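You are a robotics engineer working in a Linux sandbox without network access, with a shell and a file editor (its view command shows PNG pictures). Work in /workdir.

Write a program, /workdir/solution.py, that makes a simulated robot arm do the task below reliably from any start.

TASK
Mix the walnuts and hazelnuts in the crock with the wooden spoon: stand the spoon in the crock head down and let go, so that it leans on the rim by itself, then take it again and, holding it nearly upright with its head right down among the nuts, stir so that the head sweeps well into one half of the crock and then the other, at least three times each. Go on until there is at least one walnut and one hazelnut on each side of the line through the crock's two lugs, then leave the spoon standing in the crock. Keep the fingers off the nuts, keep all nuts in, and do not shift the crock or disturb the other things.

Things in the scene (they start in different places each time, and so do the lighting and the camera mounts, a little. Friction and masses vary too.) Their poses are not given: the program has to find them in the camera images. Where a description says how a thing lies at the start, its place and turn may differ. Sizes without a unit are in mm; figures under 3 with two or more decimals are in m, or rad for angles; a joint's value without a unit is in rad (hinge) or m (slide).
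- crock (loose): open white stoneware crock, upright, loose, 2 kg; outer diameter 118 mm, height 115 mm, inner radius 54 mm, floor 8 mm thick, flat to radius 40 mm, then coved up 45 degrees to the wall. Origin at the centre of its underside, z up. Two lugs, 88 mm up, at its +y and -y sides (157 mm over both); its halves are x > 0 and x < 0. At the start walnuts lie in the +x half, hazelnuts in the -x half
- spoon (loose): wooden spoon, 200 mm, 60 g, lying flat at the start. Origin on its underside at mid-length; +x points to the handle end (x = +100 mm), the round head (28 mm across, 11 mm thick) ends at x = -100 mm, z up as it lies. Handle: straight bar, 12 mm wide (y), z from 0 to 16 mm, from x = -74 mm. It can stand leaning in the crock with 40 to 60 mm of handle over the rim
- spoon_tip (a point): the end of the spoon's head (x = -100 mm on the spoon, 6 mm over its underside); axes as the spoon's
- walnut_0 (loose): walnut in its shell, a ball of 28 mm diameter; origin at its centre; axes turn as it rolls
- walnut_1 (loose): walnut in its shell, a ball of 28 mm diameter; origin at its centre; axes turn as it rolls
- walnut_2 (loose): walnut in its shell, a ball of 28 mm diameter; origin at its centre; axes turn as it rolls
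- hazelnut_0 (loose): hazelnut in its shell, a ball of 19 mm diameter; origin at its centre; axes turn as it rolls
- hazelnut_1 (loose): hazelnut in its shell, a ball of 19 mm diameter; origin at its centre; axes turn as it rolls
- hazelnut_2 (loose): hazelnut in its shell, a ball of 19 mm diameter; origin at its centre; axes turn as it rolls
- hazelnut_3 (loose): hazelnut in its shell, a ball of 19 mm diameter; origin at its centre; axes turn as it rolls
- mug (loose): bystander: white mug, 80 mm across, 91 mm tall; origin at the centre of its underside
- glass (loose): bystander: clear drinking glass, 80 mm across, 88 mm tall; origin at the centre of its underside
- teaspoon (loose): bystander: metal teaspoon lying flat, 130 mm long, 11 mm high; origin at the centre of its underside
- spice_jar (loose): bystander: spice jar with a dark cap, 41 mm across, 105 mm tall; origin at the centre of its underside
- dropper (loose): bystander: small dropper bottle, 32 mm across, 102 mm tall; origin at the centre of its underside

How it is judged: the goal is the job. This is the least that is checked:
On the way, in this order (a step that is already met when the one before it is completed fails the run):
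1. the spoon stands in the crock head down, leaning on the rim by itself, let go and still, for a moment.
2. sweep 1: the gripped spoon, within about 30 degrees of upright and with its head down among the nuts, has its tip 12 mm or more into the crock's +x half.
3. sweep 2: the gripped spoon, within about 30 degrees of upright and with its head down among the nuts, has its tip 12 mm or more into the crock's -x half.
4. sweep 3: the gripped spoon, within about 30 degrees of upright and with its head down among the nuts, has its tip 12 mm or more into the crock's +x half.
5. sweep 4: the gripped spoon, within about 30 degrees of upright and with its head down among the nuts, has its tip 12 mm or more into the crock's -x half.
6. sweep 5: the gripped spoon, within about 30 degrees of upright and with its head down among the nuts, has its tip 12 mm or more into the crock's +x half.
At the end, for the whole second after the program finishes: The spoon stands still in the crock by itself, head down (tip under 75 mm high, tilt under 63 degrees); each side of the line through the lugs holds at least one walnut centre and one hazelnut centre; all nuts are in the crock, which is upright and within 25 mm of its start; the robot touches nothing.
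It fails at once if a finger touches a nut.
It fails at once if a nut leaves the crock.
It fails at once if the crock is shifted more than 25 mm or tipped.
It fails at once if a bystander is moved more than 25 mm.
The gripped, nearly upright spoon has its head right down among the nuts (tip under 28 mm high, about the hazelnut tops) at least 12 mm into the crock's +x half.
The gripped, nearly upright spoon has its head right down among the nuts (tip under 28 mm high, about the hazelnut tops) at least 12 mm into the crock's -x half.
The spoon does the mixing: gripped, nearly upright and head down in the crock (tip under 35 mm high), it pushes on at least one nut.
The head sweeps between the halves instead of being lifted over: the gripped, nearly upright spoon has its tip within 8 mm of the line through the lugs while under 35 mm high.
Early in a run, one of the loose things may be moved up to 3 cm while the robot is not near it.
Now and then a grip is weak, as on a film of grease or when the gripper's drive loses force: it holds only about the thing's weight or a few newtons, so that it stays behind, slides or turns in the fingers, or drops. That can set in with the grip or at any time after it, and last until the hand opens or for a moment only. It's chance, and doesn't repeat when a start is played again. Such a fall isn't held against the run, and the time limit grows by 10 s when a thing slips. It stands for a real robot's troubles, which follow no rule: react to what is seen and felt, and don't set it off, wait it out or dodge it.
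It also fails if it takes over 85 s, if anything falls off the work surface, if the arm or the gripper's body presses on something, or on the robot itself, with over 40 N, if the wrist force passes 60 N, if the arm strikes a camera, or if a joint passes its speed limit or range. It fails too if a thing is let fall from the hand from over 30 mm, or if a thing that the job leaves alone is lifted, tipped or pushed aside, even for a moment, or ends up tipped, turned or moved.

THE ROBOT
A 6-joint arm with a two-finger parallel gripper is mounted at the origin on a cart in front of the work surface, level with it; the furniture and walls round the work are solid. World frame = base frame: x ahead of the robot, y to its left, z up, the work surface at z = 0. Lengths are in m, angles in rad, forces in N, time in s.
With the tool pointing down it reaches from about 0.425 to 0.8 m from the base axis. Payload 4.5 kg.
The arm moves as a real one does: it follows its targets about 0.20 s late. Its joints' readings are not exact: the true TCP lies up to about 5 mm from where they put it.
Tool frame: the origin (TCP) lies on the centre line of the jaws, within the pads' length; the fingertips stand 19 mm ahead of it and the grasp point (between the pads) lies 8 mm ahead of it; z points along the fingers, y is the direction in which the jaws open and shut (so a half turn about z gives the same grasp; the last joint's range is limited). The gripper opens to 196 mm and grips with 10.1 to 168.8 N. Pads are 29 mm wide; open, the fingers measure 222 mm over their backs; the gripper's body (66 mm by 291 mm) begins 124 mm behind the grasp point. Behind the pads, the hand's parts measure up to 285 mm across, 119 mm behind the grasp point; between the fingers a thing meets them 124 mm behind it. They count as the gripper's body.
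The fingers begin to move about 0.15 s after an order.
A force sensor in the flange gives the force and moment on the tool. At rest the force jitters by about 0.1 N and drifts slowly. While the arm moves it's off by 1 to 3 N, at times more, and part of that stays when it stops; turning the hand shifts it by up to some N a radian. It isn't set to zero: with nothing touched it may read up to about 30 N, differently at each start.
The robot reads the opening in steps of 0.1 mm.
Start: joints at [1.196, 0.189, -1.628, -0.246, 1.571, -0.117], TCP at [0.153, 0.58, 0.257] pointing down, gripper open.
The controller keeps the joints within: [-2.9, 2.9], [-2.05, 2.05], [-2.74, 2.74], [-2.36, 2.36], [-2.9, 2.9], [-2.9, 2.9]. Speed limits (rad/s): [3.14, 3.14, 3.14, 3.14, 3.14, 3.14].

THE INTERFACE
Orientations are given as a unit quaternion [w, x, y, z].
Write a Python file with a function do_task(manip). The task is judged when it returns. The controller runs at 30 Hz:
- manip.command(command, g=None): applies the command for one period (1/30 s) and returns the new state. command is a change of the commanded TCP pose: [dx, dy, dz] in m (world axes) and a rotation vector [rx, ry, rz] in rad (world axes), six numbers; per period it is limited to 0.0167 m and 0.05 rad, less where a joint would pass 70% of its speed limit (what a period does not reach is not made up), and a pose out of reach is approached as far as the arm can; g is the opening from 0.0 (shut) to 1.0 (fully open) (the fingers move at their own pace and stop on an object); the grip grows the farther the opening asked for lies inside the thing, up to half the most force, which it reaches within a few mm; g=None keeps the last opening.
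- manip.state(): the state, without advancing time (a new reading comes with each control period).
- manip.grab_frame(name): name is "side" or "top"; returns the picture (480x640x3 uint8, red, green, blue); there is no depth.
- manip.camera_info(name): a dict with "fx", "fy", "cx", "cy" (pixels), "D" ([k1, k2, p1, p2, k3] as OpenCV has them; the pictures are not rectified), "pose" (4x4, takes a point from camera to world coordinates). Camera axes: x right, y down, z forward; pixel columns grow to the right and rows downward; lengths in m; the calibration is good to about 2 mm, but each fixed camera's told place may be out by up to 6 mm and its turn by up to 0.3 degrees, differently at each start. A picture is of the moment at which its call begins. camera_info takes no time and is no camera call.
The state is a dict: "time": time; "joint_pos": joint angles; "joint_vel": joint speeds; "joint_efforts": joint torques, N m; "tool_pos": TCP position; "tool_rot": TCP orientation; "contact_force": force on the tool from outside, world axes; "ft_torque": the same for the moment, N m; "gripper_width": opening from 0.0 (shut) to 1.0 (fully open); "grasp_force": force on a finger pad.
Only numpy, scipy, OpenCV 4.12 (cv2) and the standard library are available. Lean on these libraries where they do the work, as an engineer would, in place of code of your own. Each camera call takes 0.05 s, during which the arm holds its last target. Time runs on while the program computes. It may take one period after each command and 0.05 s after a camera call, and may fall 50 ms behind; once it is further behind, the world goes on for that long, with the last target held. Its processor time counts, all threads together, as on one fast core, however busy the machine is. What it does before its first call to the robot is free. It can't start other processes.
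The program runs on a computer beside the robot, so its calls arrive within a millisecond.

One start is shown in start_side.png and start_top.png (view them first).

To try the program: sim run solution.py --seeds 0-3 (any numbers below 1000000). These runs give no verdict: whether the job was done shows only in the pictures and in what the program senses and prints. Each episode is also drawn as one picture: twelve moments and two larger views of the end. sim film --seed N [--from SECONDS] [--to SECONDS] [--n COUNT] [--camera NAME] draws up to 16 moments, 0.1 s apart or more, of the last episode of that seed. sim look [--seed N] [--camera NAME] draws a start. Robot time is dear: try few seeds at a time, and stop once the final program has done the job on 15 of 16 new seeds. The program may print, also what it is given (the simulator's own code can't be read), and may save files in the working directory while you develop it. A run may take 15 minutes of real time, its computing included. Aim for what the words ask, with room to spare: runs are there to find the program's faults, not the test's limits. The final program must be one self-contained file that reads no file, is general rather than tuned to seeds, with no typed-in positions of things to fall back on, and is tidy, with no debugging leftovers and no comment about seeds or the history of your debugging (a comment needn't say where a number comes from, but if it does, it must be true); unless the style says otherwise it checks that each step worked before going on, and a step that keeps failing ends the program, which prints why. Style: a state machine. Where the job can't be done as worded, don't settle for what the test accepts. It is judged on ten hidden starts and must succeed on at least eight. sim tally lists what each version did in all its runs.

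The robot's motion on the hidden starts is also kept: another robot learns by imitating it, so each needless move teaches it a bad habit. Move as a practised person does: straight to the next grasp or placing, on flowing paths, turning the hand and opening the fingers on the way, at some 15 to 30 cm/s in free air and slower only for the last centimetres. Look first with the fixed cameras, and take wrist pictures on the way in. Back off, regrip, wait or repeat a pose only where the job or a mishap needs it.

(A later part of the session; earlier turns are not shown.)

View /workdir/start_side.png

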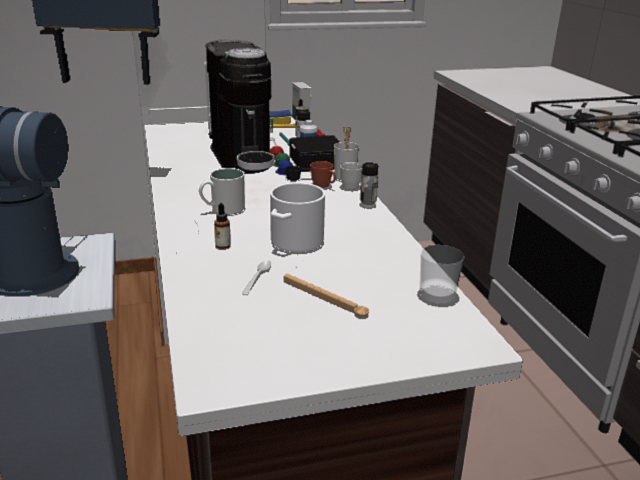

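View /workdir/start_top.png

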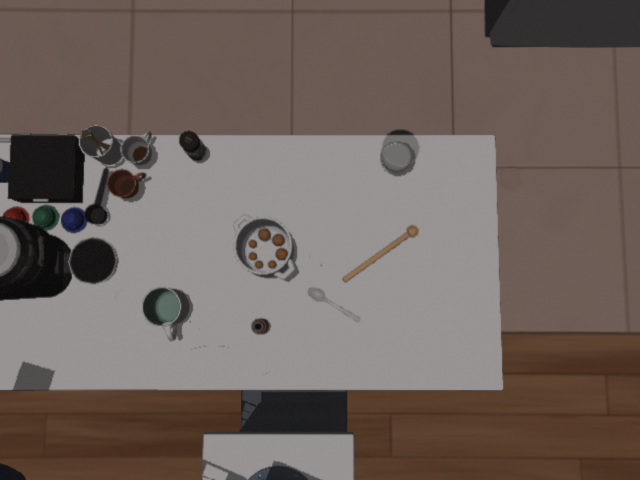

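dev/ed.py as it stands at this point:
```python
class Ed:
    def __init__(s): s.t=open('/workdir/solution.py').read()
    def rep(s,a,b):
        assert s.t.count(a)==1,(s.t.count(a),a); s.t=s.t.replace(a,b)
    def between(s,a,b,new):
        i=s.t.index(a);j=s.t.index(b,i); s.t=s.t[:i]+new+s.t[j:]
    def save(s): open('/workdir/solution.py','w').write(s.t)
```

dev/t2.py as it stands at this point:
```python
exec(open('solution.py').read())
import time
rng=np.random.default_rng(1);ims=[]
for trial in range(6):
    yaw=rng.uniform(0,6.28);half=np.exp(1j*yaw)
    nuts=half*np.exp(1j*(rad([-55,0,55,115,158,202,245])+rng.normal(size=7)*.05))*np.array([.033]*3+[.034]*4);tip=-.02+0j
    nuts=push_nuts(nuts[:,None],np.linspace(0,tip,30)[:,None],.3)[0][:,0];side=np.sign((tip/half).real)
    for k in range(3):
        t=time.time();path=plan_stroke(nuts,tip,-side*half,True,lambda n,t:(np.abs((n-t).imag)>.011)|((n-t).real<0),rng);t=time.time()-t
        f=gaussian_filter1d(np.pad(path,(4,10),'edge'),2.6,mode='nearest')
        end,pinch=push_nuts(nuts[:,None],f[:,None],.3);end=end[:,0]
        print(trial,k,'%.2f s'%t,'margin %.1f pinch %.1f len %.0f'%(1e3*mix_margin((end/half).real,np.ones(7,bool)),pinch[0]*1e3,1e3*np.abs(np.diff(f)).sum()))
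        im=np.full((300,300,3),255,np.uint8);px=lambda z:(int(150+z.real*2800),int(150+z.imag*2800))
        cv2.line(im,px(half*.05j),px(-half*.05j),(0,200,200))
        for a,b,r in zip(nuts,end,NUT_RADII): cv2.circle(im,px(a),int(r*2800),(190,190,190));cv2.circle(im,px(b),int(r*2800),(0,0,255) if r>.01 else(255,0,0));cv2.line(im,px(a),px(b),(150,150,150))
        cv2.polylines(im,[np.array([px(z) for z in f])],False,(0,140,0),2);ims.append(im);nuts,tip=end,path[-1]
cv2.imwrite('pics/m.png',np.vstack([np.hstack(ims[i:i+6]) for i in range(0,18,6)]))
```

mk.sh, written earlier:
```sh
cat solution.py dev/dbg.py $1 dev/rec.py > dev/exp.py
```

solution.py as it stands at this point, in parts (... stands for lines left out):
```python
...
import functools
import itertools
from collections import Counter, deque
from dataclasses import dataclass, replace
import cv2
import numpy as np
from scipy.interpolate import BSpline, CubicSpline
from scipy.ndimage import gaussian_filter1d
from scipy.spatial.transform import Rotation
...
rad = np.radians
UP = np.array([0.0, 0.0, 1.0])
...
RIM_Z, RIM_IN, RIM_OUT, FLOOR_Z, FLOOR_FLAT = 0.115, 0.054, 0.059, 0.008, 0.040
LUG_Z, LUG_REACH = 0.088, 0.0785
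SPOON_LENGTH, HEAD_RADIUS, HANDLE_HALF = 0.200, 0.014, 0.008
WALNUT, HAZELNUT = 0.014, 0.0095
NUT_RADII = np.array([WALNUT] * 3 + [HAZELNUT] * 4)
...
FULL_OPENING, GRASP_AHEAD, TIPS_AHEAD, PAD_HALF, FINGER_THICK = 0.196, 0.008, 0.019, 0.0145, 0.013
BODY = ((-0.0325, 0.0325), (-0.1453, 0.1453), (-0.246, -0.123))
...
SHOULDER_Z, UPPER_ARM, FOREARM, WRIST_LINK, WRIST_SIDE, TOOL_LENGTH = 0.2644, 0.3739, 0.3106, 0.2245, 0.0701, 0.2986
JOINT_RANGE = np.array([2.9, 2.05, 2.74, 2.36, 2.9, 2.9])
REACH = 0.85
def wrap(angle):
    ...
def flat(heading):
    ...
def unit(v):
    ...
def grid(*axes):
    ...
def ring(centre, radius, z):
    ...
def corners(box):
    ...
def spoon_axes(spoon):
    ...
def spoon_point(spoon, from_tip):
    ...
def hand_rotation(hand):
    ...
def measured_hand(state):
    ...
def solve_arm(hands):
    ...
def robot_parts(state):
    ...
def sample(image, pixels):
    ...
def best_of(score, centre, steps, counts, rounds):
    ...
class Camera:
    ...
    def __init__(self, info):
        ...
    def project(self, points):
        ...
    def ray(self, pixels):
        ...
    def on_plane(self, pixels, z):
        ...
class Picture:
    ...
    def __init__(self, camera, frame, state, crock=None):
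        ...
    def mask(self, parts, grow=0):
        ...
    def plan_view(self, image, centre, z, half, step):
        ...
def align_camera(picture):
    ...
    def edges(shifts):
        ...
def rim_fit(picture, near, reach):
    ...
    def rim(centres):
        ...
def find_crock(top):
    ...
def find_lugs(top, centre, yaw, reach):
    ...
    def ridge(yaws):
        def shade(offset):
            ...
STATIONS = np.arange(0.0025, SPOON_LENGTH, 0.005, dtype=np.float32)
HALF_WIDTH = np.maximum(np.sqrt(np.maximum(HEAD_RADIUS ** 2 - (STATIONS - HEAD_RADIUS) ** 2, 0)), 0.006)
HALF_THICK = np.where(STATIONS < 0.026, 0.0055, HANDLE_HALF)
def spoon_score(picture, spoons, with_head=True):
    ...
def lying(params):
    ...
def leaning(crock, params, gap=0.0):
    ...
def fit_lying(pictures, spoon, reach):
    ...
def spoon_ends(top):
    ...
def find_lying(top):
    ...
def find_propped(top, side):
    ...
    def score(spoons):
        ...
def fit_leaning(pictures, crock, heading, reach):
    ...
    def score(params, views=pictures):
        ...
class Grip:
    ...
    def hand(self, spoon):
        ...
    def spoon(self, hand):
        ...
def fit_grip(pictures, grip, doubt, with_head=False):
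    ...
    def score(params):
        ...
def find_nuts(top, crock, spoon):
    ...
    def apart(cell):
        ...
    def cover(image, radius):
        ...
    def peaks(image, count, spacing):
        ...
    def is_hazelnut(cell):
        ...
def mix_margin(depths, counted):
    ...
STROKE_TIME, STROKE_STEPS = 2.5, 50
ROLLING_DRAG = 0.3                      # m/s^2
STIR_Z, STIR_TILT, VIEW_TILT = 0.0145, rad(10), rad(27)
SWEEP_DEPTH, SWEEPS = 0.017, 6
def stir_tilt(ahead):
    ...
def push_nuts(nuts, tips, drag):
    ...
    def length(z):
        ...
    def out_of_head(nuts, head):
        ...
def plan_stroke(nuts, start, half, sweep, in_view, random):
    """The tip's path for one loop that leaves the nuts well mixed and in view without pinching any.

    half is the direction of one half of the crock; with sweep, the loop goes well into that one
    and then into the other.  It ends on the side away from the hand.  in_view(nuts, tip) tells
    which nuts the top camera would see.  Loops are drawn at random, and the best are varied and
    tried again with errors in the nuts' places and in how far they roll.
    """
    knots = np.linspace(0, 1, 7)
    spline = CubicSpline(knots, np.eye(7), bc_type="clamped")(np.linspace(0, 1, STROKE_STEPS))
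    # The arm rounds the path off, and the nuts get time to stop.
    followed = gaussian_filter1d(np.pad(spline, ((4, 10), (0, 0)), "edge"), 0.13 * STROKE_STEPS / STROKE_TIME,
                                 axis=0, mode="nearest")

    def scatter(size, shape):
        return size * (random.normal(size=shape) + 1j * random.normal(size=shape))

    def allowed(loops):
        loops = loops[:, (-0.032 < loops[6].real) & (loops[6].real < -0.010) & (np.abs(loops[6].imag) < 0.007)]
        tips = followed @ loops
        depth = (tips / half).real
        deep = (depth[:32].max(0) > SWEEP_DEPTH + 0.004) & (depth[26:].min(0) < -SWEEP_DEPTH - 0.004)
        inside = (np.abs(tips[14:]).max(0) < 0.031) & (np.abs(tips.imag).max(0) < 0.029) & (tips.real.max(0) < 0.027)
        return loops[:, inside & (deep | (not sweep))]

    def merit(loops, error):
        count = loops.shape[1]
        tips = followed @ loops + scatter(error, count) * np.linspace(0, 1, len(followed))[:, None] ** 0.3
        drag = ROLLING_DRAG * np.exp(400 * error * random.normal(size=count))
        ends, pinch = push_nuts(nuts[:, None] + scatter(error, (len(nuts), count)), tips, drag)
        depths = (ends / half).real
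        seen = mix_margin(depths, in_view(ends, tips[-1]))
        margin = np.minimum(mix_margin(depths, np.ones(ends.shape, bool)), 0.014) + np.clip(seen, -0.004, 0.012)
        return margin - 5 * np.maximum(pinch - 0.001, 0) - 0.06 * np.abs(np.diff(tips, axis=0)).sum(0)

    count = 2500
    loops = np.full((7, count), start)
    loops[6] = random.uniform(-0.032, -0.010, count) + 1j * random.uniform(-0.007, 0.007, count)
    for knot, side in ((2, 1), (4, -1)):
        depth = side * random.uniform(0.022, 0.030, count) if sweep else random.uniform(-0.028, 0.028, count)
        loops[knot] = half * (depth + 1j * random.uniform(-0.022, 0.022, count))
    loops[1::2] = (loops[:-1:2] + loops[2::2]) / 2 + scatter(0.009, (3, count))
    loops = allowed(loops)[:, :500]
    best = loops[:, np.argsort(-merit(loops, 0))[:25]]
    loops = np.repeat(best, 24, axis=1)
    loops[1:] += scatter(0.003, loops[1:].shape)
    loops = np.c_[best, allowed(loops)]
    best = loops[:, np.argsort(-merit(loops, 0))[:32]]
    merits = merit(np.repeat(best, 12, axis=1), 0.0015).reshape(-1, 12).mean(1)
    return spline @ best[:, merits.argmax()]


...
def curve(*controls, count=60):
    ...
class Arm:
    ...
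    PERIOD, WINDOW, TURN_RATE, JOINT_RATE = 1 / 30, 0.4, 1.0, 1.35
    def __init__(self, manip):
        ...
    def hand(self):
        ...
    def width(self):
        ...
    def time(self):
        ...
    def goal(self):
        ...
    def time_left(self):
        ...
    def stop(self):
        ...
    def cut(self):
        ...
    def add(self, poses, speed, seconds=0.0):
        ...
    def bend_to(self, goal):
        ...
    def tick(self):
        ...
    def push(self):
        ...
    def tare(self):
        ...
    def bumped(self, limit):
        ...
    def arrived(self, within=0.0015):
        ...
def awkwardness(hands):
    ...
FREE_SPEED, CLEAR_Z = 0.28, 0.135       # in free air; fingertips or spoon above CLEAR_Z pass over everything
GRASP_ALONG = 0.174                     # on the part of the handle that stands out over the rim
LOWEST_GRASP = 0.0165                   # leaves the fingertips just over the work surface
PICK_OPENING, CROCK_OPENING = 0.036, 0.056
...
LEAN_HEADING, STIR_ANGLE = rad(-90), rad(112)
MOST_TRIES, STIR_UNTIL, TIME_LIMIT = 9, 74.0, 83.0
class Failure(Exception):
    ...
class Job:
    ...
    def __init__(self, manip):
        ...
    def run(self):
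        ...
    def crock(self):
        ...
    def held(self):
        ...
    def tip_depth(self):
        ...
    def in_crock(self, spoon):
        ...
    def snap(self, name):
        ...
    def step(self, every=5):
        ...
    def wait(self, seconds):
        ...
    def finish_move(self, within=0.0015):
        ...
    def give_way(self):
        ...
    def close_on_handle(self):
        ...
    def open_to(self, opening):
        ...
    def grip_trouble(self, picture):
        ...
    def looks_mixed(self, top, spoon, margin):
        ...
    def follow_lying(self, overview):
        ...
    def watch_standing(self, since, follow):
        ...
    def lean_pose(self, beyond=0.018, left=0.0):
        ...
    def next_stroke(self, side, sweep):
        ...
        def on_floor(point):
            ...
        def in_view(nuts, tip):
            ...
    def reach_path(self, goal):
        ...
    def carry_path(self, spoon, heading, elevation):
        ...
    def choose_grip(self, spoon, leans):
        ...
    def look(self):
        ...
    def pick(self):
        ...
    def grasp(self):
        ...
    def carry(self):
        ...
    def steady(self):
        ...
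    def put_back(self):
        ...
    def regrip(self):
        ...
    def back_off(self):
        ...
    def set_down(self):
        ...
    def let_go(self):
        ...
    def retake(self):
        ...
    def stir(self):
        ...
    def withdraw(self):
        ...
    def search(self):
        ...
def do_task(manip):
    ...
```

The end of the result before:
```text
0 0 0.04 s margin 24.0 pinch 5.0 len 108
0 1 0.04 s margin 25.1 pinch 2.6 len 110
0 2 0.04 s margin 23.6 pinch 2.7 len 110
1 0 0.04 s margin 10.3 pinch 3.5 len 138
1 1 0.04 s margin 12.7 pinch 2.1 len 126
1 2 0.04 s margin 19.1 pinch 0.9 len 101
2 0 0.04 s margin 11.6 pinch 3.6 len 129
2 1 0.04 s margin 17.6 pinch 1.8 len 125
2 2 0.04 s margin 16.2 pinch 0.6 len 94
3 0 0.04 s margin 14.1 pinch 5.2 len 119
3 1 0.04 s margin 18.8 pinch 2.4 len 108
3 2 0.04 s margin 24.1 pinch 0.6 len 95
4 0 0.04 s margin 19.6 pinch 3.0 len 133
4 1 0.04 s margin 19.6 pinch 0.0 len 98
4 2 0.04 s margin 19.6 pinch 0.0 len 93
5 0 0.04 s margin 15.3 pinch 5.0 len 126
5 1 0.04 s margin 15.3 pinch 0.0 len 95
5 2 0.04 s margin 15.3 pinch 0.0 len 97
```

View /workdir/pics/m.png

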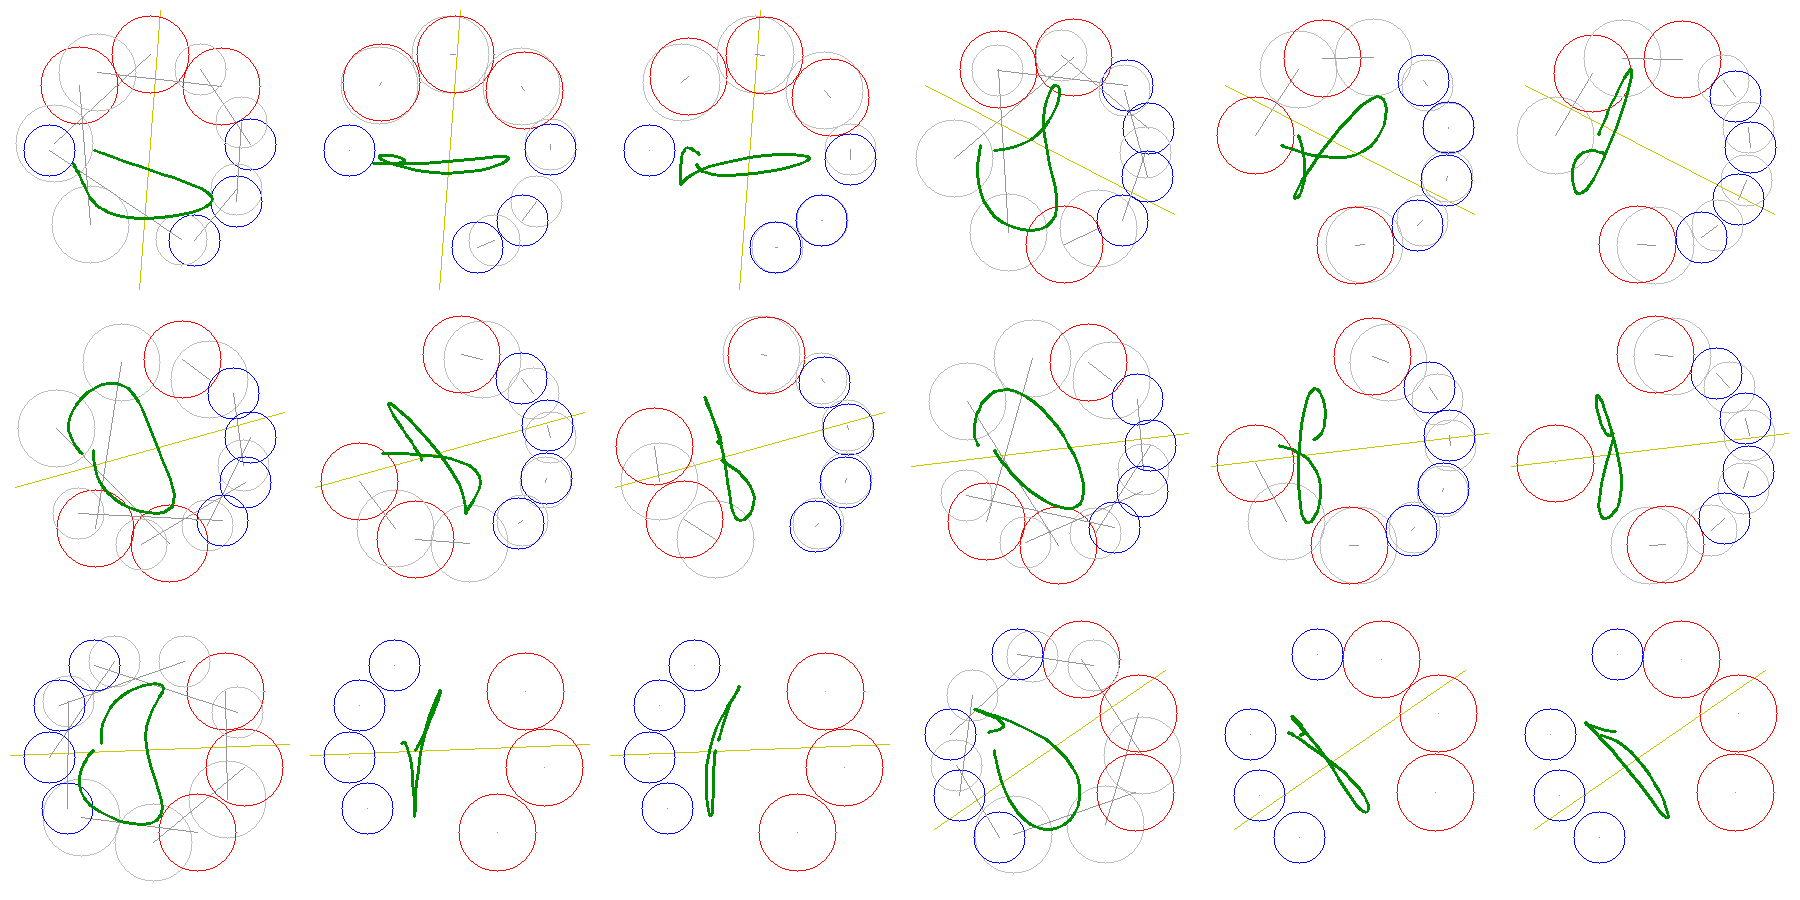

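```bash
cd /workdir; python3 - <<'E'
import sys;sys.path.insert(0,'dev')
from ed import Ed
e=Ed()
e.rep("count = 2500","count = 6000")
e.rep("allowed(loops)[:, :500]","allowed(loops)[:, :1200]")
e.between("    best = loops[:, np.argsort(-merit(loops, 0))[:25]]","    best = loops[:, np.argsort(-merit(loops, 0))[:32]]",'''    for spread in (0.004, 0.002):
        best = loops[:, np.argsort(-merit(loops, 0))[:30]]
        loops = np.repeat(best, 30, axis=1)
        loops[1:] += scatter(spread, loops[1:].shape)
        loops = np.c_[best, allowed(loops)]
''')
e.save()
E
python3 dev/t2.py | head -9; rm -f data/fr_* data/run_* data/dbg_*; sh mk.sh; sim run dev/exp.py --seeds 7-10
```

```text
0 0 0.08 s margin 24.8 pinch 5.0 len 117
0 1 0.07 s margin 23.6 pinch 2.6 len 111
0 2 0.07 s margin 21.5 pinch 2.4 len 105
1 0 0.08 s margin 15.3 pinch 2.6 len 115
1 1 0.08 s margin 15.3 pinch 0.0 len 103
1 2 0.08 s margin 15.3 pinch 0.0 len 97
2 0 0.08 s margin 23.5 pinch 2.1 len 150
2 1 0.08 s margin 25.1 pinch 1.3 len 116
2 2 0.08 s margin 21.5 pinch 0.9 len 116
seed 7: ran (78.75 s, 1.37 s of it while the program computed)
  peaks (forces smoothed over 0.04 s; joint_speed as a share of its limit): {'wrist_N': 6.89, 'joint_speed': 0.48}
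  printed:
      0.0 s  look
      0.0 s  pick
      5.6 s  grasp
       close True w 11.5 angle 12 1 [ 0.5104 -0.4588  0.008  -3.814   0.    ] [0.5843 0.0645]
      6.2 s  carry
      9.8 s  set_down
     11.2 s  let_go
     11.6 s  retake
       13.7 nuts False -30 -20 -18 32 30 17 8? [ 1. 37. 12.] crock [0.5853 0.0674]
       close True w 11.5 angle 112 1 [ 0.0021  0.038   0.012  -1.6144  0.903 ] [0.5848 0.0672]
     14.5 s  stir
       17.6 nuts False -19 -29 -6? -6 36? 29? 16? [ 7. 28. 14.] crock [0.5825 0.0662]
       20.6 nuts False -26? 17? -15? 30? 30 18 -34? [-1. 18. 14.] crock [0.5825 0.0662]
       23.6 nuts False -27 22 -4? 35 29 15 -36? [ 3. 14. 14.] crock [0.5825 0.0664]
       26.6 nuts False 22 -39? -19? 35 29 15 2? [-3. 19. 14.] crock [0.5825 0.0664]
       29.6 nuts False 15? -18? -35? -27? 27? -12 14 [-2. 21. 14.] crock [0.5848 0.0674]
       32.6 nuts False 15? -35? -18? -28? 27? 14 -12 [-4. 16. 14.] crock [0.5848 0.0672]
       35.7 nuts False 15 -35? -20? -27? 27 -12 14 [-5. 12. 14.] crock [0.5845 0.0677]
       38.6 nuts False 15? -18? -35? -27? 27? -12 14 [-3. 13. 14.] crock [0.5845 0.0674]
       41.6 nuts False 15? -18? -35? -28? 27? -12 14 [-2. 12. 14.] crock [0.5848 0.0674]
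       44.6 nuts False 15? -35? -18? -27? 27? 14 -12 [-5. 16. 14.] crock [0.5845 0.0677]
       47.6 nuts False 15? -18? -35? -27? 27? -12 14 [-2. 11. 14.] crock [0.5845 0.0674]
       50.6 nuts False 15? -35? -21? -28? 27? 14 -12 [-7. 16. 14.] crock [0.5845 0.0672]
       53.6 nuts False 15 -18? -35? -27? 27 -12 14 [-4. 11. 14.] crock [0.5845 0.0674]
       56.7 nuts False 15? -35? -18? -27? 27? -12 14 [-4. 13. 14.] crock [0.5845 0.0672]
       59.6 nuts True -30 15 -9? 27 -29 14 -12 [-4. 15. 14.] crock [0.5848 0.0677]
     59.6 s  set_down
       60.2 nuts False 14 -20? -35? -27? 27 -12 14 [-4. 15. 13.] crock [0.5848 0.0674]
     60.2 s  stir
       63.2 nuts False 15? -18? -35? -27? 27? -12 14 [-2. 10. 14.] crock [0.5845 0.0674]
       66.2 nuts False 15? -18? -35? -27? 27? -12 14 [-1. 12. 14.] crock [0.5848 0.0674]
       69.2 nuts False 15? -18? -35? -27? 27? -12 14 [-3. 12. 14.] crock [0.5845 0.0674]
       72.2 nuts False 15? -18? -35? -27? 27? -12 14 [-1. 11. 14.] crock [0.5848 0.0674]
       75.2 nuts False 15? -18? -35? -29? 27? -12 14 [-4. 15. 14.] crock [0.5848 0.0674]
     75.2 s  set_down
     75.8 s  let_go
     76.2 s  withdraw
       77.3 nuts True -30 15 -8? -29 27 -17 17 [-1. 39. 12.] crock [0.5848 0.0669]
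       crock shift max 2.8 mm
    done: the nuts are mixed and the spoon stands in the crock
    log 8350
seed 8: ran (44.82 s, 0.55 s of it while the program computed)
  peaks (forces smoothed over 0.04 s; joint_speed as a share of its limit): {'wrist_N': 6.0, 'joint_speed': 0.49}
  printed:
      0.0 s  look
      0.0 s  pick
      5.2 s  grasp
       close True w 11.5 angle 12 0 [ 0.5629 -0.2859  0.008   0.9384  0.    ] [0.4699 0.0873]
      5.7 s  carry
      9.6 s  set_down
     10.9 s  let_go
     11.4 s  retake
       13.6 nuts False 11 32 17 -15 -35 -13 -30? [ 1. 20. 14.] crock [0.4689 0.0851]
       close True w 11.7 angle 112 0 [ 0.0009  0.0205  0.014  -1.6256  1.0013] [0.4692 0.0851]
     14.2 s  stir
       17.2 nuts False -8 19 6 -30 -36 -35? 8? [ 9. 11. 14.] crock [0.4642 0.0844]
       20.2 nuts False 29 -2 4 -17 -36 -16? -38? [ 2. 18. 14.] crock [0.4632 0.0841]
       23.3 nuts False -1 10 -28? -18? -36? -10? -22? [-1. 13. 14.] crock [0.4637 0.0844]
       26.2 nuts False 28 31 0 -29 -21? -30? 2? [-8. 11. 14.] crock [0.4637 0.0839]
       29.3 nuts False 29 30 -14 -2 -17 -34? -29? [-5. 13. 14.] crock [0.4637 0.0844]
       32.2 nuts False 32 30 -15? 20 -30 -36? -28? [-3. 14. 14.] crock [0.4642 0.0846]
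       35.3 nuts False 32 30 -14? 21 -30? -36? -26? [-4. 12. 14.] crock [0.4637 0.0846]
       38.3 nuts False 32 30 -15? 21 -30? -36? -30? [-1. 13. 14.] crock [0.4639 0.0846]
       41.3 nuts True 32 30 -14 21 -30 -36? -38? [-6. 15. 14.] crock [0.4637 0.0846]
     41.3 s  set_down
       41.9 nuts True 32 28 -15 20 -31 -37 -36? [-7. 15. 13.] crock [0.4647 0.0846]
     41.9 s  let_go
     42.4 s  withdraw
       43.4 nuts True 29 34 -14 22 -30 -36 13? [-7. 20. 12.] crock [0.4642 0.0851]
       crock shift max 6.2 mm
    done: the nuts are mixed and the spoon stands in the crock
    log 9959
seed 9: ran (73.83 s, 1.37 s of it while the program computed)
  peaks (forces smoothed over 0.04 s; joint_speed as a share of its limit): {'wrist_N': 6.02, 'joint_speed': 0.47}
  printed:
      0.0 s  look
      0.0 s  pick
      5.5 s  grasp
       close True w 11.5 angle 12 1 [ 0.6914 -0.1518  0.008  -2.3716  0.    ] [0.6817 0.0387]
      6.0 s  carry
      7.9 s  set_down
      9.4 s  let_go
      9.8 s  retake
       12.3 nuts False 29 18 0 -34? -32? -20? -10? [ 5. 22. 12.] crock [0.6798 0.0409]
       close True w 11.5 angle 112 1 [ 0.0052  0.0223  0.012  -1.6585  0.9969] [0.6803 0.0411]
     12.9 s  stir
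       15.9 nuts True 24 21 -25 16 -32 0? -23? [-11.  10.  14.] crock [0.6878 0.0424]
       18.9 nuts False 5 30 -24? -24? 14? -33? -9? [ 3. 11. 14.] crock [0.6855 0.0426]
       22.0 nuts False 6 32 -25? -21? -32 14? -8? [ 3. 12. 14.] crock [0.6858 0.0424]
       24.9 nuts False 21 -9 -32? -21? -32? 14? -8? [ 5. 11. 14.] crock [0.6855 0.0426]
       27.9 nuts False 33 15 -33? 14 -27? -36? -12? [-2. 14. 13.] crock [0.6863 0.0429]
       31.0 nuts False 35 16 -32? -27? 15 -38? -13? [-3. 13. 14.] crock [0.6858 0.0419]
       33.9 nuts False 35 16 -38? -27? 15 -22? -8? [-1. 15. 13.] crock [0.6858 0.0419]
       36.9 nuts False 34 16 -33? 14 -32? -21? -2? [-9. 10. 14.] crock [0.6863 0.0419]
       39.9 nuts False 16 35 -32? 15 -25? -38? -11? [-2. 11. 14.] crock [0.6858 0.0421]
       42.9 nuts False 16 35 -31? -27? 15 -38? -12? [-3. 12. 14.] crock [0.6858 0.0419]
       45.9 nuts False 35 16 -26? 15 -27? -33? 0? [-6. 13. 14.] crock [0.6858 0.0419]
       48.9 nuts False 17 34 -28? -25? -35? 8? -11? [ 3. 12. 14.] crock [0.6855 0.0416]
       52.0 nuts False 33 17 -33? 22 -28? 5? -16? [-3. 12. 14.] crock [0.6855 0.0414]
       54.9 nuts False 33 17 -32? 22 -28? -16? 5? [-1. 11. 14.] crock [0.686  0.0414]
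       57.9 nuts False 33 17 -33? 22 -28? 5? -18? [-3. 14. 13.] crock [0.6858 0.0416]
       60.9 nuts False 17 33 -31? 22 -28? -15? 6? [ 0. 11. 14.] crock [0.6858 0.0411]
       63.9 nuts False 17 33 -31? 22 -28? -15? 4? [ 3. 10. 13.] crock [0.686  0.0416]
       66.9 nuts False 34 17 -33? 22 -28? 5? -18? [-4. 10. 13.] crock [0.6855 0.0416]
       69.9 nuts True 17 34 -31 22 -28 -15 0? [ 4. 13. 14.] crock [0.686  0.0414]
     69.9 s  set_down
       70.5 nuts True 17 34 -31 22 -28 -15 5? [ 5. 13. 13.] crock [0.6858 0.0416]
     70.5 s  let_go
     70.9 s  withdraw
       72.3 nuts False 35 16 -33? 22 -28? 5? -15? [ 2. 23. 12.] crock [0.686  0.0419]
       crock shift max 7.3 mm
    stopped: the nuts are not seen to be mixed, and no time is left to stir them again
    log 7256
seed 10: ran (54.79 s, 0.74 s of it while the program computed)
  peaks (forces smoothed over 0.04 s; joint_speed as a share of its limit): {'wrist_N': 12.01, 'joint_speed': 0.5}
  printed:
      0.0 s  look
      0.0 s  pick
      5.6 s  grasp
       close True w 11.5 angle 12 0 [ 0.5092 -0.2917  0.008   0.0461  0.    ] [ 0.6314 -0.1427]
      6.0 s  carry
      8.7 s  set_down
     10.1 s  let_go
     10.5 s  retake
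       12.8 nuts False -13 -18 -35 1 28 33 13? [ 7. 24. 12.] crock [ 0.6316 -0.1421]
       close True w 11.8 angle 112 0 [ 0.0078  0.0249  0.012  -1.7024  0.9816] [ 0.6316 -0.1424]
     13.4 s  stir
       16.4 nuts False -14 0 -26 5 22 32? 20? [ 7. 13. 13.] crock [ 0.6258 -0.1416]
       19.3 nuts False -12 -1 -26 32 8 30 18? [-3. 20. 14.] crock [ 0.6261 -0.1416]
       22.3 nuts False -28 -13 13? 35 29 -15? 30? [ 3. 11. 14.] crock [ 0.6218 -0.1419]
       25.3 nuts True -15 12 -33 35 -16 6? 30? [ 4. 21. 14.] crock [ 0.6218 -0.1421]
     25.3 s  set_down
       26.1 nuts True -15 -33 12 35 -15 30? 6? [ 4. 21. 12.] crock [ 0.6218 -0.1419]
     26.1 s  let_go
     26.6 s  withdraw
       28.1 nuts False -15 -33 12? 35 -14 30? 6? [ 1. 28. 14.] crock [ 0.6218 -0.1419]
     28.3 s  retake
       30.0 nuts False -17 -34 8? 35 -10 28? 10? [ 1. 28. 12.] crock [ 0.6216 -0.1421]
       close True w 11.5 angle 112 0 [ 0.0019  0.0276  0.012  -1.5392  0.9632] [ 0.6211 -0.1416]
     30.6 s  stir
       bump 33.36 9 [ 0.6219 -0.1821  0.1669 -1.5696  0.748 ]
       34.7 nuts False -16 -33 27? 35 24 -7? 5? [-4. 19. 14.] crock [ 0.6208 -0.1419]
       38.5 nuts False -19 -35 -23? 28 35 15? -36? [-9. 16. 10.] crock [ 0.6216 -0.1416]
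       42.3 nuts False -5 -26 22? 35 35 -7? 14? [ 1. 19. 10.] crock [ 0.6176 -0.1411]
       bump 44.76 9 [ 0.6164 -0.1709  0.1709 -1.5683  0.6613]
       46.1 nuts False -25 31? 20? -8 10 36? 5? [-4. 14. 13.] crock [ 0.6173 -0.1409]
       49.9 nuts True 29 -31 5? 6 34 -11 22 [-7. 17. 10.] crock [ 0.6176 -0.1414]
     49.9 s  set_down
       51.2 nuts True 29 -28 5? -11 34 6 23 [-8. 16. 10.] crock [ 0.6178 -0.1414]
     51.2 s  let_go
     51.7 s  withdraw
       53.2 nuts True -27 28 5 32 25 -7 9? [ 2. 29. 12.] crock [ 0.6181 -0.1409]
       crock shift max 13.0 mm
    done: the nuts are mixed and the spoon stands in the crock
    log 7360
seed 7 drawn, picture: /workdir/pics/film_45_7.png
seed 8 drawn, picture: /workdir/pics/film_45_8.png
seed 9 drawn, picture: /workdir/pics/film_45_9.png
seed 10 drawn, picture: /workdir/pics/film_45_10.png
4 run
```

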